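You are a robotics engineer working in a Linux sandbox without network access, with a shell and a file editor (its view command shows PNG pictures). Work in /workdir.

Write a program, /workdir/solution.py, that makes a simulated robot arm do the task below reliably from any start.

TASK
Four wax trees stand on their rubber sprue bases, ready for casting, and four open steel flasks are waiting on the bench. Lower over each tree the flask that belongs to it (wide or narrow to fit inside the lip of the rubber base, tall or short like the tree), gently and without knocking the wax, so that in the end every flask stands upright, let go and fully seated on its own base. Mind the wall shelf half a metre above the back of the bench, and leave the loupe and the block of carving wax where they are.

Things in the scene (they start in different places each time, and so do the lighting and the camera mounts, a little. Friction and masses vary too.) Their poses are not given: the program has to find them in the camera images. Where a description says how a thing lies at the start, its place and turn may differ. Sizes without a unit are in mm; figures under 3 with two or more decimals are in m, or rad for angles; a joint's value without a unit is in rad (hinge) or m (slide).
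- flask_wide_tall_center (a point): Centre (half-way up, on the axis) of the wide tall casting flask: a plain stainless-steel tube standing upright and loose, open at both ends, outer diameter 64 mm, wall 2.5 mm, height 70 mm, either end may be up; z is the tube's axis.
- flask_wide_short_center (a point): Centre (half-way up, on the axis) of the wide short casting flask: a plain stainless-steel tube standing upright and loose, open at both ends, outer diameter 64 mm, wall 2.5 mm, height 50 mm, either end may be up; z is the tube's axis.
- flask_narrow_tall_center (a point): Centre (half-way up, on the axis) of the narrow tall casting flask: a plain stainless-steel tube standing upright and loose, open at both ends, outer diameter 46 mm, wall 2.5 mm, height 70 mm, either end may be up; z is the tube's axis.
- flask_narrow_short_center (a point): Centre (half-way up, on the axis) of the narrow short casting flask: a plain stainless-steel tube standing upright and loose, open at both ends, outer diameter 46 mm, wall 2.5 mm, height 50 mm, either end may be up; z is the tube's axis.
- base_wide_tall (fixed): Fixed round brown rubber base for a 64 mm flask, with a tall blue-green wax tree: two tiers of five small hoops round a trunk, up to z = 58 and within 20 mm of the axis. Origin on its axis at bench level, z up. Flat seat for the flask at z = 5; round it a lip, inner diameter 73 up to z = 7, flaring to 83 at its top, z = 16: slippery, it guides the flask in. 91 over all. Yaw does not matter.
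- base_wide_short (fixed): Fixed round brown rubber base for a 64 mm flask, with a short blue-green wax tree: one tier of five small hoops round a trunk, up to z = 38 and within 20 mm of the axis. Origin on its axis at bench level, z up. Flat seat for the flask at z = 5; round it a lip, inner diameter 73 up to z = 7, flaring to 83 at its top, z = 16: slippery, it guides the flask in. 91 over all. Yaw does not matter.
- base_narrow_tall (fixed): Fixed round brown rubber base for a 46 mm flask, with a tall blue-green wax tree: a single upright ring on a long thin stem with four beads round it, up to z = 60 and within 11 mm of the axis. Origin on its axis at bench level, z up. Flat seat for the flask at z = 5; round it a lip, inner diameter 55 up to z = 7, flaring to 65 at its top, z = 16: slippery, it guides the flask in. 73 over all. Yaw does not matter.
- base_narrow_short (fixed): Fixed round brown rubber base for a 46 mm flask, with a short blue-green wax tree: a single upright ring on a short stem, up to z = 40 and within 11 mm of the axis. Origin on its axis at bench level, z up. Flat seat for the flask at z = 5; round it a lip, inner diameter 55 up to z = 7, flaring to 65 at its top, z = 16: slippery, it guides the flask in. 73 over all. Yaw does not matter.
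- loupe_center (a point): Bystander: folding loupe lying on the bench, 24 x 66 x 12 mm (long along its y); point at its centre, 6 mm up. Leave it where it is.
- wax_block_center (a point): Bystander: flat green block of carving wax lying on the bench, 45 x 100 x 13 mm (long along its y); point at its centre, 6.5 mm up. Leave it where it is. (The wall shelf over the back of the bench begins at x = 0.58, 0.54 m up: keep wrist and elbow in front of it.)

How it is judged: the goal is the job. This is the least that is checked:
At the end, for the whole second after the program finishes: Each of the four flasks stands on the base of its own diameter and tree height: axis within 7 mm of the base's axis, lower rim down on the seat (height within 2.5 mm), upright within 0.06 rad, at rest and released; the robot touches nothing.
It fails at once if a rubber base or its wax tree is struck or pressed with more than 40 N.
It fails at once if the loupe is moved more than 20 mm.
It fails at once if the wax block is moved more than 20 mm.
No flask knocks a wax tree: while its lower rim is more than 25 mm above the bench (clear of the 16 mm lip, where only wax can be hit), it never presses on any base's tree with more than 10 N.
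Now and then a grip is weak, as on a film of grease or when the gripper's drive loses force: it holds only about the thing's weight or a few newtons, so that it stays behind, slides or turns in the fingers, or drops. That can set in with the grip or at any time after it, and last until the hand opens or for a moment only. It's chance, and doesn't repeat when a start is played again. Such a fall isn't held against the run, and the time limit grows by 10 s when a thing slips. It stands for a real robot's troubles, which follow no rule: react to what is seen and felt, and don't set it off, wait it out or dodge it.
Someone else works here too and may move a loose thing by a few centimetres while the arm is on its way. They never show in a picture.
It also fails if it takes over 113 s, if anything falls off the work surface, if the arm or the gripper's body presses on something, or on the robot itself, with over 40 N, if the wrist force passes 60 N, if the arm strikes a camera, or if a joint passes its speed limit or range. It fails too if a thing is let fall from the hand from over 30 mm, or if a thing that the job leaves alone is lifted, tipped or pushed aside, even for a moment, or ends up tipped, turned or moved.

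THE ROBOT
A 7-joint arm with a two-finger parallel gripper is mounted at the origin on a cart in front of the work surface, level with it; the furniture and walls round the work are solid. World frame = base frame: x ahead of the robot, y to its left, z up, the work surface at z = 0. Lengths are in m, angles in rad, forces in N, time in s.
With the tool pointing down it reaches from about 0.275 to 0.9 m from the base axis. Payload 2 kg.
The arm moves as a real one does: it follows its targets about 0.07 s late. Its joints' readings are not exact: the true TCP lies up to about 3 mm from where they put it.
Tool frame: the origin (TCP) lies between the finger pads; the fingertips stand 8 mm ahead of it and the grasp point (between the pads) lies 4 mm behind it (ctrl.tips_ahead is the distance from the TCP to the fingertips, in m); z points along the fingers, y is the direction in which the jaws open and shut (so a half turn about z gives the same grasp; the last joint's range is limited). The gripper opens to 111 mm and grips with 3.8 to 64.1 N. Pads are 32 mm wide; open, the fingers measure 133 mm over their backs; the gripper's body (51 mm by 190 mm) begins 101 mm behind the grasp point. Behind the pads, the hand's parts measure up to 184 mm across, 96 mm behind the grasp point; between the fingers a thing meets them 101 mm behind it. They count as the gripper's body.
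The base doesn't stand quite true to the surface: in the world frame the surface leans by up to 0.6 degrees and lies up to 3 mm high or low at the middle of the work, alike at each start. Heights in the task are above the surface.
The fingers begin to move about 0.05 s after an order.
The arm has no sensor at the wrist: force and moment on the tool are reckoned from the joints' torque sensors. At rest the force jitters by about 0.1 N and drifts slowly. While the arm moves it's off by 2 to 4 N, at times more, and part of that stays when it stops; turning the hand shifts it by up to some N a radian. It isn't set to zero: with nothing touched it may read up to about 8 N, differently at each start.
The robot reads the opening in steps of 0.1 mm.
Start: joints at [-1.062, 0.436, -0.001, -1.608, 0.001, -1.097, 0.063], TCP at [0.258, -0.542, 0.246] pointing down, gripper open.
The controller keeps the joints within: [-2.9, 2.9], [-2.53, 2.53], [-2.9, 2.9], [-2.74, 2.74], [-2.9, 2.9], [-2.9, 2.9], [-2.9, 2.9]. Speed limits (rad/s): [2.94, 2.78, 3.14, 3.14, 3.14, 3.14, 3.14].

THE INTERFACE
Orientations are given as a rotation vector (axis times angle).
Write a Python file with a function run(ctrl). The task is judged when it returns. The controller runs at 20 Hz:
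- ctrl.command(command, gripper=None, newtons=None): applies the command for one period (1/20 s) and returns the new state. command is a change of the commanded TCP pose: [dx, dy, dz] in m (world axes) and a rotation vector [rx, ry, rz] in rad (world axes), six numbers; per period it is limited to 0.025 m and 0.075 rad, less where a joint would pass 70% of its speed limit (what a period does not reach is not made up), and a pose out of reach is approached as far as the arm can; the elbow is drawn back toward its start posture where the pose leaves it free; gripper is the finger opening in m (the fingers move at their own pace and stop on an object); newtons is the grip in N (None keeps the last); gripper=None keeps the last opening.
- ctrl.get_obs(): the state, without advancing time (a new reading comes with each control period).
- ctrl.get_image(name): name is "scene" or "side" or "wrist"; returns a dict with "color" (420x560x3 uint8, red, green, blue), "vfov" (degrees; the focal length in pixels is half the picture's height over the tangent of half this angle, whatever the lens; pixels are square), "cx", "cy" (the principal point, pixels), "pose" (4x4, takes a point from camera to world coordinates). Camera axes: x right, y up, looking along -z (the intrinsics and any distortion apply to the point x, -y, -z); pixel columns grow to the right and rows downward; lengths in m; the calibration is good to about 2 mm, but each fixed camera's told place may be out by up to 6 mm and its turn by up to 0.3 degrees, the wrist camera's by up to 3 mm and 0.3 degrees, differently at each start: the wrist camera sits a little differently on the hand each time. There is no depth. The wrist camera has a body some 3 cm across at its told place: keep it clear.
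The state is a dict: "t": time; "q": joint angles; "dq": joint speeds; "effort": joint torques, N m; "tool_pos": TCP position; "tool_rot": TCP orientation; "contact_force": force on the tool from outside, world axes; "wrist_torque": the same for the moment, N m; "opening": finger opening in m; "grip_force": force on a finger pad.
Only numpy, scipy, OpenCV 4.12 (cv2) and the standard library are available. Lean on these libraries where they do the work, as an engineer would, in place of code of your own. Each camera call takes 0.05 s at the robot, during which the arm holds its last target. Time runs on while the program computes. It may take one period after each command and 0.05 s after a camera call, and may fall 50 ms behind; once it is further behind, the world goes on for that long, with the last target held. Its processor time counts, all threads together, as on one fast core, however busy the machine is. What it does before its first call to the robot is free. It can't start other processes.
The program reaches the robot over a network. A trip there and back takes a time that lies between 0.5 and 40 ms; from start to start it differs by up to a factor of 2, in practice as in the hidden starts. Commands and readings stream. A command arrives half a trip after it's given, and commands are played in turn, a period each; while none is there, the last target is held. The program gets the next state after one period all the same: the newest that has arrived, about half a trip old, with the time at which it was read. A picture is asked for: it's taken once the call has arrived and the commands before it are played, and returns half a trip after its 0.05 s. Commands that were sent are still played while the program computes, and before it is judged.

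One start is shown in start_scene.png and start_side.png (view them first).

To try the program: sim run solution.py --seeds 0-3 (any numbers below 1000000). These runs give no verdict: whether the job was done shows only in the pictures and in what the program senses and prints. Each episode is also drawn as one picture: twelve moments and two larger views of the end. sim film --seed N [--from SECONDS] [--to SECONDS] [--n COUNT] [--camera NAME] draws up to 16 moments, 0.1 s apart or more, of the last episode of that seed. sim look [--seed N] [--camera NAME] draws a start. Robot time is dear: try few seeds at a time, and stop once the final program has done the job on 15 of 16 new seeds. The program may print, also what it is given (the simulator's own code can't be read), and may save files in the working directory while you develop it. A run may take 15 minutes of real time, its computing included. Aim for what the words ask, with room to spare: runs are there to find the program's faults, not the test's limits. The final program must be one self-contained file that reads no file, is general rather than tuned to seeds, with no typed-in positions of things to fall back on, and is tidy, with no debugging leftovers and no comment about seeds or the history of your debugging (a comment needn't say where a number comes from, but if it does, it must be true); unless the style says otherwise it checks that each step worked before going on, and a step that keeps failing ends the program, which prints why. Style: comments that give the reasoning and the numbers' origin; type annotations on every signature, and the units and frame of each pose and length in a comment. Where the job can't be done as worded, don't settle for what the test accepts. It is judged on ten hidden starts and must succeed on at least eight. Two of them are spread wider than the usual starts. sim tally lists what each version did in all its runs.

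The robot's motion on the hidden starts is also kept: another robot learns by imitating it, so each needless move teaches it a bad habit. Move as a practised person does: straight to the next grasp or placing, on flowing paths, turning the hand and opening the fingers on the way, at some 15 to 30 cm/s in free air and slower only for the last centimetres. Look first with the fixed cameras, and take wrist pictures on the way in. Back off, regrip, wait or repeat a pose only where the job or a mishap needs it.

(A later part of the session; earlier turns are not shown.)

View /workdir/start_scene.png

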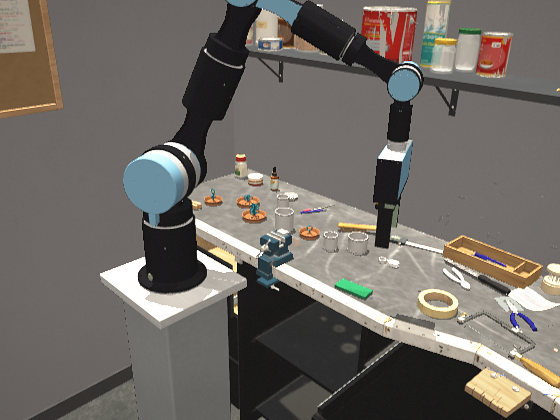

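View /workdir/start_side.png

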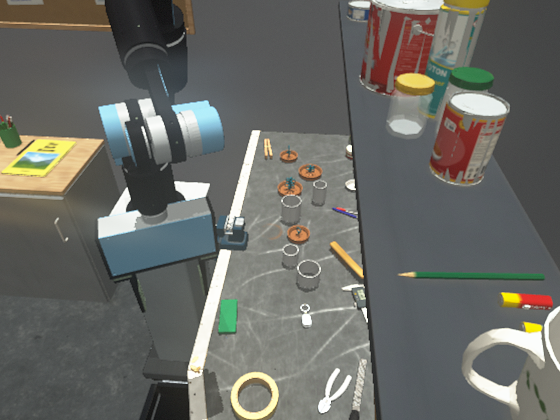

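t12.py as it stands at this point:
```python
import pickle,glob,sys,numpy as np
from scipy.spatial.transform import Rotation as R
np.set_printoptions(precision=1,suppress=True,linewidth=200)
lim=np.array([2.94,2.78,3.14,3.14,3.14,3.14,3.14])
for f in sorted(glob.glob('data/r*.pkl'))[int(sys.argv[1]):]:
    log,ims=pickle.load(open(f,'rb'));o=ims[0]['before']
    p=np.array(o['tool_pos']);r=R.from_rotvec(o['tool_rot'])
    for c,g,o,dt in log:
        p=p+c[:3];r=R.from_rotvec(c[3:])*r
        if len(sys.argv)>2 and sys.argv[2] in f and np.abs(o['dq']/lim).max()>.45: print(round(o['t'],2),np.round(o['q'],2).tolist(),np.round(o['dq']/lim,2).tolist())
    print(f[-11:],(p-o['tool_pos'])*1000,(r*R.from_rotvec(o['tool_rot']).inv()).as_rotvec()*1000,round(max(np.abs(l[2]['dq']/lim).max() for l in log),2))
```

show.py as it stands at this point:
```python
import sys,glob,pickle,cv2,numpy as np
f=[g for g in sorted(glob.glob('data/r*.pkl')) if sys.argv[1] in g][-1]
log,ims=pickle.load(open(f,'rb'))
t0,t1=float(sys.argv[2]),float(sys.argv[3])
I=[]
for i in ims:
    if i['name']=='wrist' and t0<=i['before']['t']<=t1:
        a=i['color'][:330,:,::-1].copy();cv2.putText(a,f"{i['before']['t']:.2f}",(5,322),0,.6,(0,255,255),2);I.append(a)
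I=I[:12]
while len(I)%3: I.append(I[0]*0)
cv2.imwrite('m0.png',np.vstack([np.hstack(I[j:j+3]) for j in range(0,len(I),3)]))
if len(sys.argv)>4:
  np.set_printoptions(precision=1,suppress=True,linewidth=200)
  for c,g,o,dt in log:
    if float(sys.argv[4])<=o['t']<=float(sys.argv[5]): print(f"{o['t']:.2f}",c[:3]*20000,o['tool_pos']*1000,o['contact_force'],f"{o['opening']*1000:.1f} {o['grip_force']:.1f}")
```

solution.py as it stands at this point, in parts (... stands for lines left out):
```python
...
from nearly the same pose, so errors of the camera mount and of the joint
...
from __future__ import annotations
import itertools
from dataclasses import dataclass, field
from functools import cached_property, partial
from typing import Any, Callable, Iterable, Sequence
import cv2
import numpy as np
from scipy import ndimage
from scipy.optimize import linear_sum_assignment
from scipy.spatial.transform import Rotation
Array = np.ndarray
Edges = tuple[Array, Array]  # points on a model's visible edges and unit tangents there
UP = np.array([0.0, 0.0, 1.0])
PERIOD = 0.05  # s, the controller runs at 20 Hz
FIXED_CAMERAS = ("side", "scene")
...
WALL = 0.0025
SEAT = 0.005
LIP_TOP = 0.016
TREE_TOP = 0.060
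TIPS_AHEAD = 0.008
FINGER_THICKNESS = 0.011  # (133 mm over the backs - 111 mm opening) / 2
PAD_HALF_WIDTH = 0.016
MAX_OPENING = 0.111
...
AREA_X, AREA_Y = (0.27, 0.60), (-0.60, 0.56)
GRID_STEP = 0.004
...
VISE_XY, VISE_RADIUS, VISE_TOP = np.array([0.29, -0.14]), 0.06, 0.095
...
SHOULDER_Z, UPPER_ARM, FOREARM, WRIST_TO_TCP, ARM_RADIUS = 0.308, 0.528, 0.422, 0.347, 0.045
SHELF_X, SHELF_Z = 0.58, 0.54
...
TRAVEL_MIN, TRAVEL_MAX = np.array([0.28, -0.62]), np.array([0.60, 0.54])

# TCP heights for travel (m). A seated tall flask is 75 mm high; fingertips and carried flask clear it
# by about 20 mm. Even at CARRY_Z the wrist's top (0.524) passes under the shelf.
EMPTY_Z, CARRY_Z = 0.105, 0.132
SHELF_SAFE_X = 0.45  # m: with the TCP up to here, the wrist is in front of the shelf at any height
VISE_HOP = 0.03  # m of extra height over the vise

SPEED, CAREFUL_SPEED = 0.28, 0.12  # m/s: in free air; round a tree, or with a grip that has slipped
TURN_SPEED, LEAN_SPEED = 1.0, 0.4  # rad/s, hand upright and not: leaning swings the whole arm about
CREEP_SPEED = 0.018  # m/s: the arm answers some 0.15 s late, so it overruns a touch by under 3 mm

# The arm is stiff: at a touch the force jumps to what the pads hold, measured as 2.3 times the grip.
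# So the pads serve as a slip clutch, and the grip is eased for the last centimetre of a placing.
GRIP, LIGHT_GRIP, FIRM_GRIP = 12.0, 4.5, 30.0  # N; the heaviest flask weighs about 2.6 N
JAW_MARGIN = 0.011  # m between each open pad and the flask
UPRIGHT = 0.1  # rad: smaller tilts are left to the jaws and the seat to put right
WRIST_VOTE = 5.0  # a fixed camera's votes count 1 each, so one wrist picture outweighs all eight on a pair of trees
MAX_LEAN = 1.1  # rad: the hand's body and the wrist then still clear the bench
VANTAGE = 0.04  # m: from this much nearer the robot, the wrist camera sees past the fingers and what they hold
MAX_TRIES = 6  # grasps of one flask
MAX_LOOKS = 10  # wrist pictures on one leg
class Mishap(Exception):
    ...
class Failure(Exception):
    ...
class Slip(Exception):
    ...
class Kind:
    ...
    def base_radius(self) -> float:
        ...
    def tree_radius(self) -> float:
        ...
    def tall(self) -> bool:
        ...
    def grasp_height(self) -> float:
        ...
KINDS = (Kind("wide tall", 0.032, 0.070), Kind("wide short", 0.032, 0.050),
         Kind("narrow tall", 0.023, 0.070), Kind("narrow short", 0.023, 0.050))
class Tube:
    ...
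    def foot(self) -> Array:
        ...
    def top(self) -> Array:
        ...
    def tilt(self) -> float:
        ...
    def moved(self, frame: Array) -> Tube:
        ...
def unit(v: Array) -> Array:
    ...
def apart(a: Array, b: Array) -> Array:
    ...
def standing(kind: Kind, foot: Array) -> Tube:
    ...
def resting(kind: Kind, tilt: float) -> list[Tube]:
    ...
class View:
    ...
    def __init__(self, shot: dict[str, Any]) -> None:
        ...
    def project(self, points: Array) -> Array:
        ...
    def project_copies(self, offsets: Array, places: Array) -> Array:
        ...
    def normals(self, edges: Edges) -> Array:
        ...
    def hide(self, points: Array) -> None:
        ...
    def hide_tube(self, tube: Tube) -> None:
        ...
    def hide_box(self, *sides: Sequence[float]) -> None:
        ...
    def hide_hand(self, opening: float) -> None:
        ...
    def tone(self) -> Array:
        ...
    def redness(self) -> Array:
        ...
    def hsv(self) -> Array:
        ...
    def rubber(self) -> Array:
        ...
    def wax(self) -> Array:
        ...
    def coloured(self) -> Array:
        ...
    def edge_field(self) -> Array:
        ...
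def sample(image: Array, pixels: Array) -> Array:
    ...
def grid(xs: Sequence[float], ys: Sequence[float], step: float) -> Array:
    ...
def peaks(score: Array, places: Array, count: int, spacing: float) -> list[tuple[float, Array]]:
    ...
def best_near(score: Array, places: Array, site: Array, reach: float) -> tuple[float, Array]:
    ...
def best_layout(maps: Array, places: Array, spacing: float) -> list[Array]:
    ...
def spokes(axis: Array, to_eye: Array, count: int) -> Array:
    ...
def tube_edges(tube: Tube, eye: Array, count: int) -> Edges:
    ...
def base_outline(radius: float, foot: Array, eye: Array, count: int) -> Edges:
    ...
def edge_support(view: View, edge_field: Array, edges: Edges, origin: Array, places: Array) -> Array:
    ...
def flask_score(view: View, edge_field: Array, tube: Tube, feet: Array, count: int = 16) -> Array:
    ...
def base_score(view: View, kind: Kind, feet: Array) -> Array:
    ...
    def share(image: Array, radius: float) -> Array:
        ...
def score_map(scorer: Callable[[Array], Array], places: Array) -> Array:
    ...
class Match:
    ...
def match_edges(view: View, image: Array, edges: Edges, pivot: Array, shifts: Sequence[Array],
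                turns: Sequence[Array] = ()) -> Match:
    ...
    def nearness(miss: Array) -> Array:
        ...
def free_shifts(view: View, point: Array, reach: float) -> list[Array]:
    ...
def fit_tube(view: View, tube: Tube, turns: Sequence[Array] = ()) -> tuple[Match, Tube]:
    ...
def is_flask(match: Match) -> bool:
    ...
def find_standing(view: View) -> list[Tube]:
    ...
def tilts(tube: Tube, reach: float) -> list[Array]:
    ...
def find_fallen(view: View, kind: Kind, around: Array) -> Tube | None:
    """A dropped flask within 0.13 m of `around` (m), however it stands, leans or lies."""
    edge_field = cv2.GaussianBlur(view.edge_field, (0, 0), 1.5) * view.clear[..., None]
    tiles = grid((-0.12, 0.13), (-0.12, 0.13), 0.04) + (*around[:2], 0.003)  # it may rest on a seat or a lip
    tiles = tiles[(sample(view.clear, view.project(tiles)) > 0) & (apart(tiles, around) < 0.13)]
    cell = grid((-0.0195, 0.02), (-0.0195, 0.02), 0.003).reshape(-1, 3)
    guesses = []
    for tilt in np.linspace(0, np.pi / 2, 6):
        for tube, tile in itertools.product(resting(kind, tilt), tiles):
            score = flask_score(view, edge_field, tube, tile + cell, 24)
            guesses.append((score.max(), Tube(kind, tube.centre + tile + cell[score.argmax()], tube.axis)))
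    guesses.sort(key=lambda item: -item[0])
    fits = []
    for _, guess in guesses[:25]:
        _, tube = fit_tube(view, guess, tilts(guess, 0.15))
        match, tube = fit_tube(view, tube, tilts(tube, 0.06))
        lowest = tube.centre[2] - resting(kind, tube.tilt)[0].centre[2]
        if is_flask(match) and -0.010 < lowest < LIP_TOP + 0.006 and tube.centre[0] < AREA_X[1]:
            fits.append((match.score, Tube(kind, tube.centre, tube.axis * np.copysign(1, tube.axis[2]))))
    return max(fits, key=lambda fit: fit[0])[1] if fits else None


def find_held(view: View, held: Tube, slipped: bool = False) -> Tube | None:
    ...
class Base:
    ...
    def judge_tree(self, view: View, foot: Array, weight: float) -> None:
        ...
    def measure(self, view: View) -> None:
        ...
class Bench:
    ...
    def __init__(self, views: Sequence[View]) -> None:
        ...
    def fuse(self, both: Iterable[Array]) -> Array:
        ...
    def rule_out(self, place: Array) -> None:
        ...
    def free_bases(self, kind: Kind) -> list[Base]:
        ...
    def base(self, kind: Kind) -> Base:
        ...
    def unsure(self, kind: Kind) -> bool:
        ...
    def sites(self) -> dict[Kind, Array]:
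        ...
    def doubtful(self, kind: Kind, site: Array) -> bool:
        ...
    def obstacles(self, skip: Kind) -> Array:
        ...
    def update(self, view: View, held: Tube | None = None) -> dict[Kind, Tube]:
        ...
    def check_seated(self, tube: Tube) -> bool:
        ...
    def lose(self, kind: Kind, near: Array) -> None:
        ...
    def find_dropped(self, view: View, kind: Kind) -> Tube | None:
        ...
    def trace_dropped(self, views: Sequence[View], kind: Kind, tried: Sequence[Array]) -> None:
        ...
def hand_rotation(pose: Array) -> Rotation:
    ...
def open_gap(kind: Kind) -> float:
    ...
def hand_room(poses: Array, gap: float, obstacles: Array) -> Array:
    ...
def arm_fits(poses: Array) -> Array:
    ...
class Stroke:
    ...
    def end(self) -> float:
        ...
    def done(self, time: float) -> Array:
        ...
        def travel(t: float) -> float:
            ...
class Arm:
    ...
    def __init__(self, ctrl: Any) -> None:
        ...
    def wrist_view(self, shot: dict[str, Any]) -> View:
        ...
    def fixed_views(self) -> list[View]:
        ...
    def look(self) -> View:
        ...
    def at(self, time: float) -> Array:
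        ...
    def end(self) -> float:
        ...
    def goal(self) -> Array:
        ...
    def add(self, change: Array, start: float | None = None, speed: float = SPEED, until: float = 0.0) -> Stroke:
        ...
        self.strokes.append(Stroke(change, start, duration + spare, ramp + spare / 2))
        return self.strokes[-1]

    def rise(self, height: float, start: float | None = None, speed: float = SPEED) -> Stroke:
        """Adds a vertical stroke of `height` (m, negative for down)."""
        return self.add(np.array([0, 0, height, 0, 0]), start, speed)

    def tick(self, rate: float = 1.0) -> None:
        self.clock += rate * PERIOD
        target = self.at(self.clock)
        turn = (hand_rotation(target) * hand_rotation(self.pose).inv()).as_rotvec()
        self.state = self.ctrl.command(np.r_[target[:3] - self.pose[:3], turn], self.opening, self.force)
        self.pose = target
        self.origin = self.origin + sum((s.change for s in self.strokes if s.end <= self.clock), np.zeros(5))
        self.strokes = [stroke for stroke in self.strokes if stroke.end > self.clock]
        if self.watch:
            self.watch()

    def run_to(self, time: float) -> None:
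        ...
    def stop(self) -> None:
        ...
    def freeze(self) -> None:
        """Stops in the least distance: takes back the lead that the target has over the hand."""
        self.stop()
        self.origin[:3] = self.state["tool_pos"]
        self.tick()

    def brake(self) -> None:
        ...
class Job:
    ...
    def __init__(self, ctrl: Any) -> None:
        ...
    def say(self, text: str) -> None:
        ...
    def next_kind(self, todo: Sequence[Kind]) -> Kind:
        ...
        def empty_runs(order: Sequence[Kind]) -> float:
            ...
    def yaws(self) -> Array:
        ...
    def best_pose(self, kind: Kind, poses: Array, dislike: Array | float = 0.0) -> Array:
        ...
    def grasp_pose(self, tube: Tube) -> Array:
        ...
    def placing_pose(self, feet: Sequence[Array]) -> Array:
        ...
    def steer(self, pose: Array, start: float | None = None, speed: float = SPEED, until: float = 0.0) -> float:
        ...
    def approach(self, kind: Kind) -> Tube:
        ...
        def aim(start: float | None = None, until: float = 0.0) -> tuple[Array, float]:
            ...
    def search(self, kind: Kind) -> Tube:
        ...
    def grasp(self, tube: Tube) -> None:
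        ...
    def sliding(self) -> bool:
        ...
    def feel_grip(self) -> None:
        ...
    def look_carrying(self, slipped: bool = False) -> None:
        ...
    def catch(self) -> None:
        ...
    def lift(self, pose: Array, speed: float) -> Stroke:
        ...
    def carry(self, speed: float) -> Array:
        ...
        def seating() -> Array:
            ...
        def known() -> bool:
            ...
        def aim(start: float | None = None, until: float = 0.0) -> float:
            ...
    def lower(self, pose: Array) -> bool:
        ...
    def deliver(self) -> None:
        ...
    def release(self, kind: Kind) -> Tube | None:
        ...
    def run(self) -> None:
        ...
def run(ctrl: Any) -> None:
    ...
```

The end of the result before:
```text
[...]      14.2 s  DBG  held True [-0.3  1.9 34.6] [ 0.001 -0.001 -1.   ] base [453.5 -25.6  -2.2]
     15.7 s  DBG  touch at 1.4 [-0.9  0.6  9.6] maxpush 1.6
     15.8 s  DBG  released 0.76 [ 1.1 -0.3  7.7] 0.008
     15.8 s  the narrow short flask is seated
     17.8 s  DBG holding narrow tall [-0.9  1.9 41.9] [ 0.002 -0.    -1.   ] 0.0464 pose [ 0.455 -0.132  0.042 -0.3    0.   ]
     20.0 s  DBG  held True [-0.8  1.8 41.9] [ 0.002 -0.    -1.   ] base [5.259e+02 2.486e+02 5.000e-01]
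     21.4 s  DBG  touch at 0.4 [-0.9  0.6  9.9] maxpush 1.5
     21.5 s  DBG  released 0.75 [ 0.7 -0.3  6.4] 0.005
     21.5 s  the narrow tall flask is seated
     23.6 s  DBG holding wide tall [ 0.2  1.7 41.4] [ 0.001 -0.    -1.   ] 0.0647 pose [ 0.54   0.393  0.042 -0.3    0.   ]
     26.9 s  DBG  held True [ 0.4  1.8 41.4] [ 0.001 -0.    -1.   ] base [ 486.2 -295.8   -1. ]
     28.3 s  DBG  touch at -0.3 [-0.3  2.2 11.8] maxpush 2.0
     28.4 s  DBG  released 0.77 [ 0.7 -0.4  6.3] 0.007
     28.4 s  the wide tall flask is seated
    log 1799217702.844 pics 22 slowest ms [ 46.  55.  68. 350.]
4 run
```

```bash
cd /workdir && python3 t12.py -6; python3 - <<'P'
import pickle,glob,sys,numpy as np
from scipy.spatial.transform import Rotation as R
np.set_printoptions(precision=1,suppress=True,linewidth=200)
f=[g for g in sorted(glob.glob('data/r*.pkl')) if '783.835' in g][-1]
log,ims=pickle.load(open(f,'rb'));o=ims[0]['before']
p=np.array(o['tool_pos']);r=R.from_rotvec(o['tool_rot']);k=0
for c,g,o,dt in log:
    p=p+c[:3];r=R.from_rotvec(c[3:])*r;k+=1
    if np.abs(c).max()<1e-6 and k>12: k=0;print(round(o['t'],1),o['tool_pos']*1000,(p-o['tool_pos'])*1000,(r*R.from_rotvec(o['tool_rot']).inv()).as_rotvec()*1000,np.round(o['q'],2).tolist())
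P
python3 show.py 783.835 34 53
```

View /workdir/m0.png

```text
525.108.pkl [-0.7 -0.1 -0.6] [ 0.5  2.  -0.9] 0.2
559.357.pkl [-1.2  0.8 -2.4] [ 2.4  5.4 -0.2] 0.24
702.844.pkl [-1.5  1.1 -2.8] [2.6 6.4 0. ] 0.23
708.368.pkl [-1.7  0.5 -2.6] [ 0.8  7.1 -0.2] 0.21
732.004.pkl [-0.7 -0.8 -3. ] [-2.8  4.6 -1.1] 0.24
783.835.pkl [ 0.3  6.9 -0.3] [ 0.4  0.8 -0.3] 0.28
2.7 [ 507.7 -346.9   33. ] [ 1.3 -0.2  1.6] [-1.4 -2.8 -0.7] [-0.62, 0.69, 0.12, -1.77, -0.12, -0.69, -0.13]
4.2 [ 412.3 -305.6  135.6] [ 0.   1.  -3.6] [3.3 4.1 1. ] [-0.59, 0.42, 0.04, -1.96, -0.02, -0.76, -0.24]
4.8 [ 412.8 -305.2  132.5] [-0.4  0.5 -0.5] [ 0.8  1.4 -0. ] [-0.58, 0.43, 0.02, -1.96, -0.01, -0.75, -0.25]
6.8 [ 371.3 -306.   133.8] [ 1.1  1.4 -1.8] [1.7 2.6 3.1] [-0.6, 0.39, -0.02, -2.03, 0.01, -0.72, -0.32]
9.9 [ 369.1 -228.8  133.4] [-1.2 -1.1 -1.4] [ 1.   2.7 -4.6] [-0.43, 0.33, -0.05, -2.13, 0.02, -0.68, -0.2]
13.5 [ 358.9 -166.9  129.7] [1.9 0.9 2.3] [-1.6 -6.5  2.4] [-0.28, 0.29, -0.07, -2.21, 0.03, -0.65, -0.07]
16.4 [ 278.9 -144.   129.9] [1.1 0.  2.1] [-1.4 -7.5 -1.1] [-0.23, 0.18, -0.14, -2.37, 0.04, -0.59, -0.1]
20.6 [ 280.1 -141.2  132.3] [-0.1  0.4 -0.3] [0.3 0.9 0.1] [-0.21, 0.18, -0.15, -2.38, 0.05, -0.59, -0.1]
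23.1 [ 280.1 -141.1  132.3] [-0.1  0.5 -0.3] [0.2 0.7 0.5] [-0.2, 0.18, -0.16, -2.37, 0.05, -0.59, -0.1]
27.4 [ 280.2 -141.1  132.3] [-0.2  0.4 -0.3] [ 0.3  0.8 -0.2] [-0.19, 0.18, -0.17, -2.37, 0.05, -0.59, -0.1]
30.1 [ 280.1 -141.   132.3] [-0.1  0.5 -0.3] [0.2 0.8 0.2] [-0.18, 0.18, -0.18, -2.37, 0.06, -0.59, -0.11]
34.1 [ 471.3 -223.    41.2] [0.4 0.3 0.3] [-0.1 -0.9 -0.1] [-0.32, 0.61, -0.07, -1.97, 0.08, -0.57, -0.14]
38.3 [489.7 493.1  54.2] [ 0.1  6.  -0.1] [-1.   1.2 -0.2] [0.81, 0.78, 0.05, -1.51, -0.05, -0.85, 1.18]
40.9 [406.3 217.5  40.7] [1.1 7.2 1. ] [ 1.9 -1.9 -0.4] [0.62, 0.54, -0.05, -2.12, 0.06, -0.48, 0.82]
43.7 [484.9  66.9  47.9] [-0.8  6.  -1.7] [-1.1  3.6 -0.3] [0.27, 0.56, -0.08, -2.05, 0.08, -0.53, 0.44]
47.2 [ 526.4 -464.9   31.7] [1.  6.2 1.6] [-1.5 -1.7 -0.4] [-0.68, 0.83, 0.02, -1.48, -0.02, -0.83, -0.36]
52.6 [503.3 306.1  36.8] [-0.4  6.1 -0.9] [-1.2  2.6 -0.2] [0.61, 0.68, -0.0, -1.81, -0.0, -0.65, 0.91]
55.8 [ 278.4 -146.8  130.5] [1.6 6.3 1.6] [-0.8 -6.3 -1. ] [-0.11, 0.22, -0.28, -2.34, 0.1, -0.6, -0.17]
60.4 [ 279.8 -148.1  132.4] [ 0.2  6.9 -0.4] [ 0.6  0.9 -0.4] [-0.13, 0.21, -0.26, -2.35, 0.09, -0.6, -0.16]
64.8 [ 279.7 -148.3  132.3] [ 0.3  7.  -0.3] [0.5 0.8 0.2] [-0.14, 0.2, -0.25, -2.35, 0.09, -0.6, -0.16]
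67.2 [ 279.5 -148.2  132.1] [ 0.5  6.9 -0.1] [0.3 0.3 0.1] [-0.15, 0.2, -0.24, -2.35, 0.08, -0.6, -0.15]
69.7 [ 279.7 -148.1  132.3] [ 0.3  6.8 -0.3] [ 0.4  0.6 -0.5] [-0.16, 0.2, -0.23, -2.35, 0.08, -0.6, -0.15]
74.0 [ 279.7 -148.2  132.3] [ 0.3  6.9 -0.3] [ 0.5  0.8 -0.2] [-0.16, 0.2, -0.23, -2.35, 0.08, -0.6, -0.15]
```

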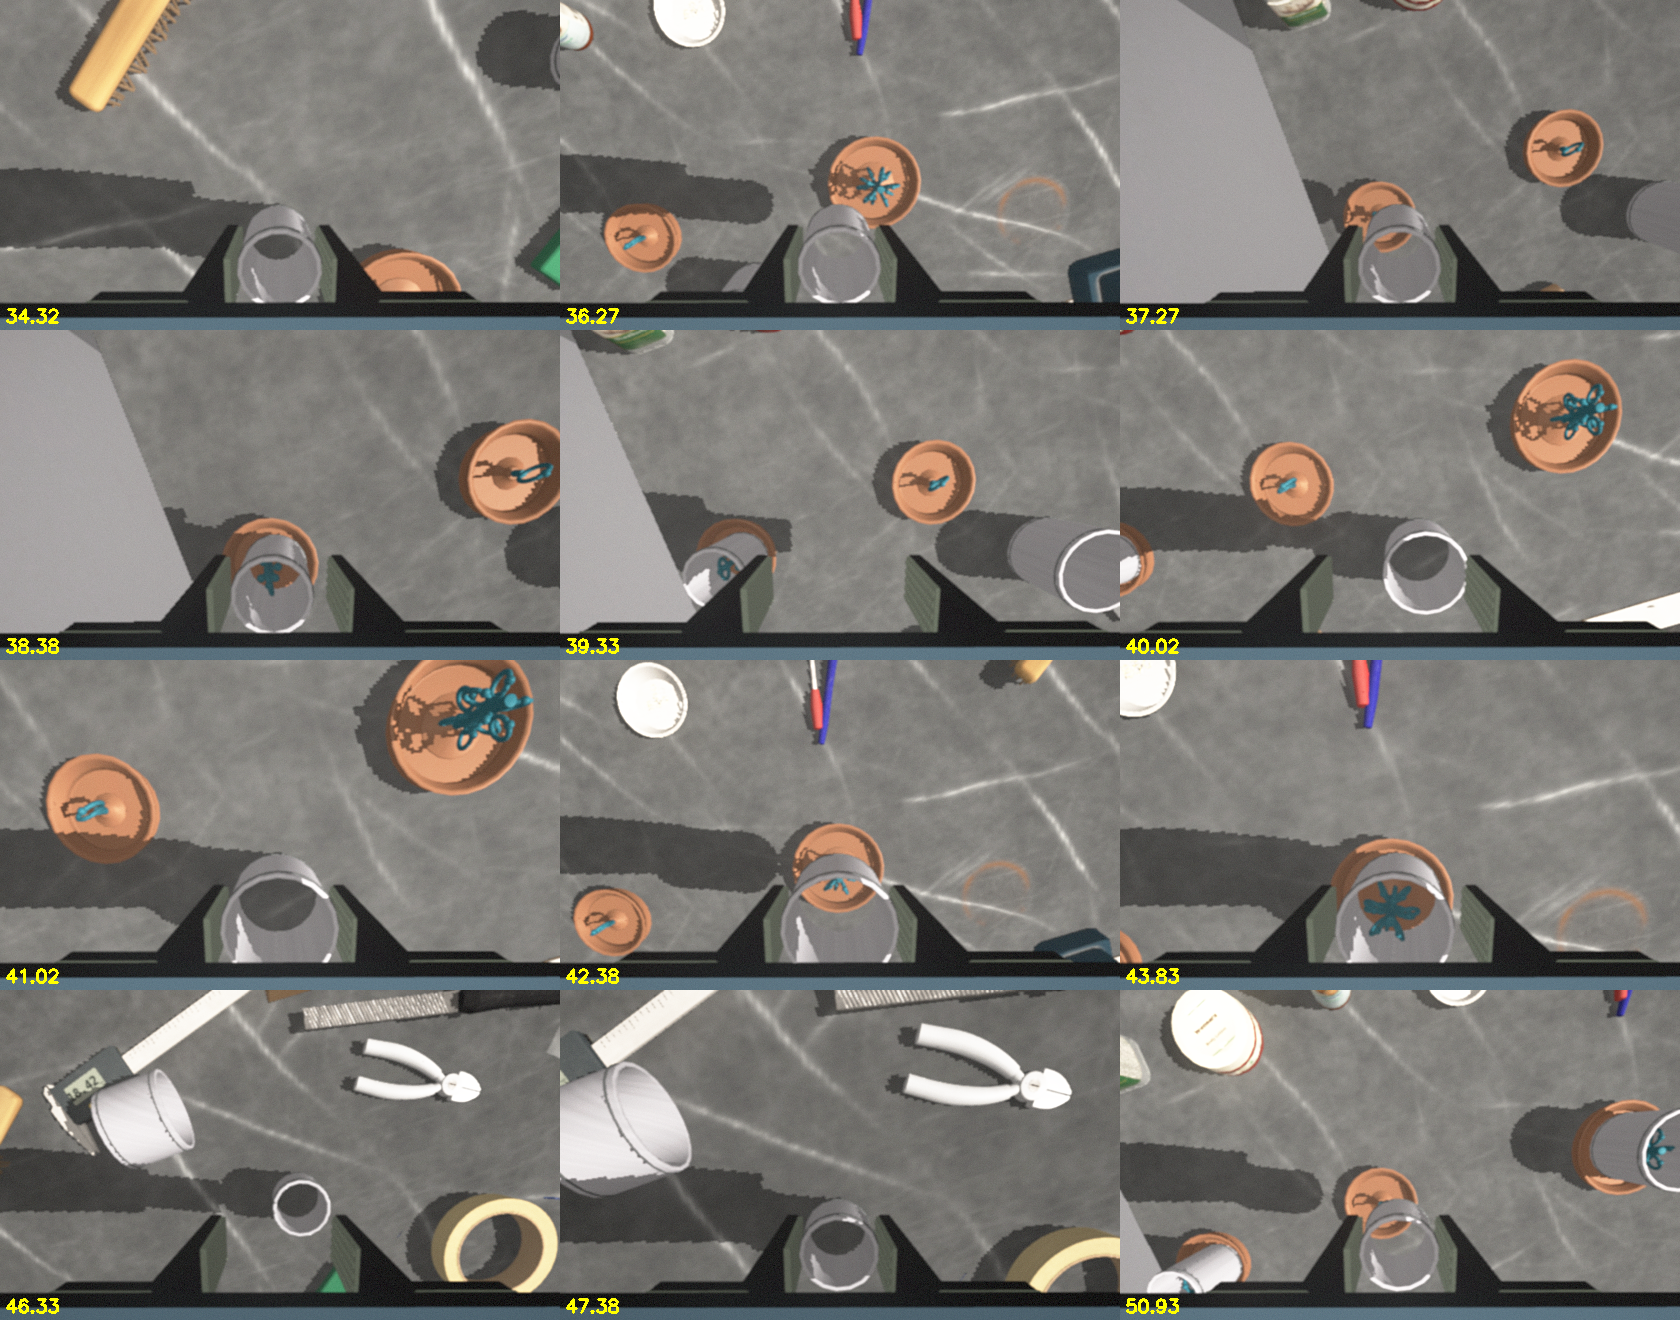

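```bash
cd /workdir && python3 - <<'P'
s=open('solution.py').read()
def rep(a,b):
    global s
    assert s.count(a)==1,(s.count(a),a)
    s=s.replace(a,b)
rep('''    def tick(self, rate: float = 1.0) -> None:
        self.clock += rate * PERIOD
''','''    def tick(self, rate: float = 1.0) -> None:
        """Plays one period at `rate` times the planned speed. Overlapping strokes can add up to more than the
        controller passes on, and what it cuts off is lost, so the clock slows down to keep to TOP_SPEED."""
        speed = np.linalg.norm((self.at(self.clock + PERIOD) - self.at(self.clock))[:3]) / PERIOD
        self.clock += PERIOD * min(rate, TOP_SPEED / max(speed, TOP_SPEED))
''')
rep('''        self.origin[:3] = self.state["tool_pos"]
''','''        lead = self.pose[:3] - self.state["tool_pos"]
        self.origin[:3] -= unit(lead) * min(np.linalg.norm(lead), 0.02)  # a period passes on 0.025 m at most
''')
rep("SPEED, CAREFUL_SPEED = 0.28, 0.12  # m/s: in free air; round a tree, or with a grip that has slipped\n","SPEED, TOP_SPEED = 0.28, 0.30  # m/s in free air: of one stroke, and of all together\nCAREFUL_SPEED = 0.12  # m/s round a tree, or with a grip that has slipped\n")
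rep("        if is_flask(match) and -0.010 < lowest < LIP_TOP + 0.006 and tube.centre[0] < AREA_X[1]:\n","        in_reach = tube.centre[0] < AREA_X[1] and apart(tube.centre, VISE_XY) > VISE_RADIUS\n        if is_flask(match) and -0.010 < lowest < LIP_TOP + 0.006 and in_reach:\n")
open('solution.py','w').write(s)
P
cat mkposes.py; ls looks | head -4; time sim look --seed 40 --camera side
```

```text
import cv2,numpy as np,pickle
log,ims=pickle.load(open('data/s0.pkl','rb'))
out={}
sift=cv2.SIFT_create(contrastThreshold=0.015)
up=lambda g:cv2.resize(cv2.cvtColor(g,cv2.COLOR_RGB2GRAY),None,fx=2,fy=2,interpolation=cv2.INTER_CUBIC)
for ref in ims[:2]:
    n=ref['name'];f=210/np.tan(np.radians(ref['vfov'])/2);K=np.array([[f,0,ref['cx']],[0,f,ref['cy']],[0,0,1]])
    Rw=ref['pose'][:3,:3]@np.diag([1,-1,-1]);c=ref['pose'][:3,3]
    k0,d0=sift.detectAndCompute(up(ref['color']),None);p0=(np.array([k.pt for k in k0])+.5)/2-.5
    ray=(Rw@np.linalg.inv(K)@np.c_[p0,np.ones(len(p0))].T).T;X=c+ray*((0.003-c[2])/ray[:,2:])
    ok=(X[:,0]>.24)&(X[:,0]<(.7 if n=='scene' else .62))&(abs(X[:,1]+.1)<.75)
    X,d0=X[ok],d0[ok]
    for s in range(40):
        im=cv2.imread(f'looks/{n}_{s}.png')[...,::-1].copy()
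        k1,d1=sift.detectAndCompute(up(im),None)
        m=[a for a,b in cv2.BFMatcher().knnMatch(d0,d1,k=2) if a.distance<.8*b.distance]
        P=X[[a.queryIdx for a in m]];p=(np.array([k1[a.trainIdx].pt for a in m])+.5)/2-.5
        okk,rv,tv,inl=cv2.solvePnPRansac(P,p,K,None,cv2.Rodrigues(Rw.T)[0],(-Rw.T@c).reshape(3,1),True,500,1.2)
        Rc=cv2.Rodrigues(rv)[0];T=np.eye(4);T[:3,:3]=Rc.T@np.diag([1,-1,-1]);T[:3,3]=(-Rc.T@tv).ravel()
        out[n,s]=dict(color=im,vfov=ref['vfov'],cx=ref['cx'],cy=ref['cy'],pose=T)
        if s<4: print(n,s,len(inl),T[:3,3])
pickle.dump(out,open('data/looks.pkl','wb'))
# rectified overview
rows=[]
for s in range(40):
    im=out['side',s];f=210/np.tan(np.radians(im['vfov'])/2);K=np.array([[f,0,im['cx']],[0,f,im['cy']],[0,0,1]])
    Rw=im['pose'][:3,:3]@np.diag([1,-1,-1]);c=im['pose'][:3,3]
    A=np.array([[0,-.0025,.65-c[0]],[-.0025,0,.6-c[1]],[0,0,.01-c[2]]])
    w=cv2.warpPerspective(im['color'],K@Rw.T@A,(460,170),flags=cv2.WARP_INVERSE_MAP|cv2.INTER_LINEAR)[...,::-1].copy()
    for x in(.3,.4,.5): w[int((.65-x)/.0025),::6]=(0,255,255)
    for y in(-.4,-.2,0,.2,.4): w[::6,int((.6-y)/.0025)]=(0,255,255)
    cv2.putText(w,str(s),(2,15),0,.5,(0,0,255),2);rows.append(w)
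cv2.imwrite('m0.png',np.vstack([np.hstack(rows[i:i+4]) for i in range(0,40,4)]))
scene_0.png
scene_1.png
scene_10.png
scene_11.png
picture: /workdir/pics/look_98.png

real	0m3.590s
user	0m0.019s
sys	0m0.008s
```

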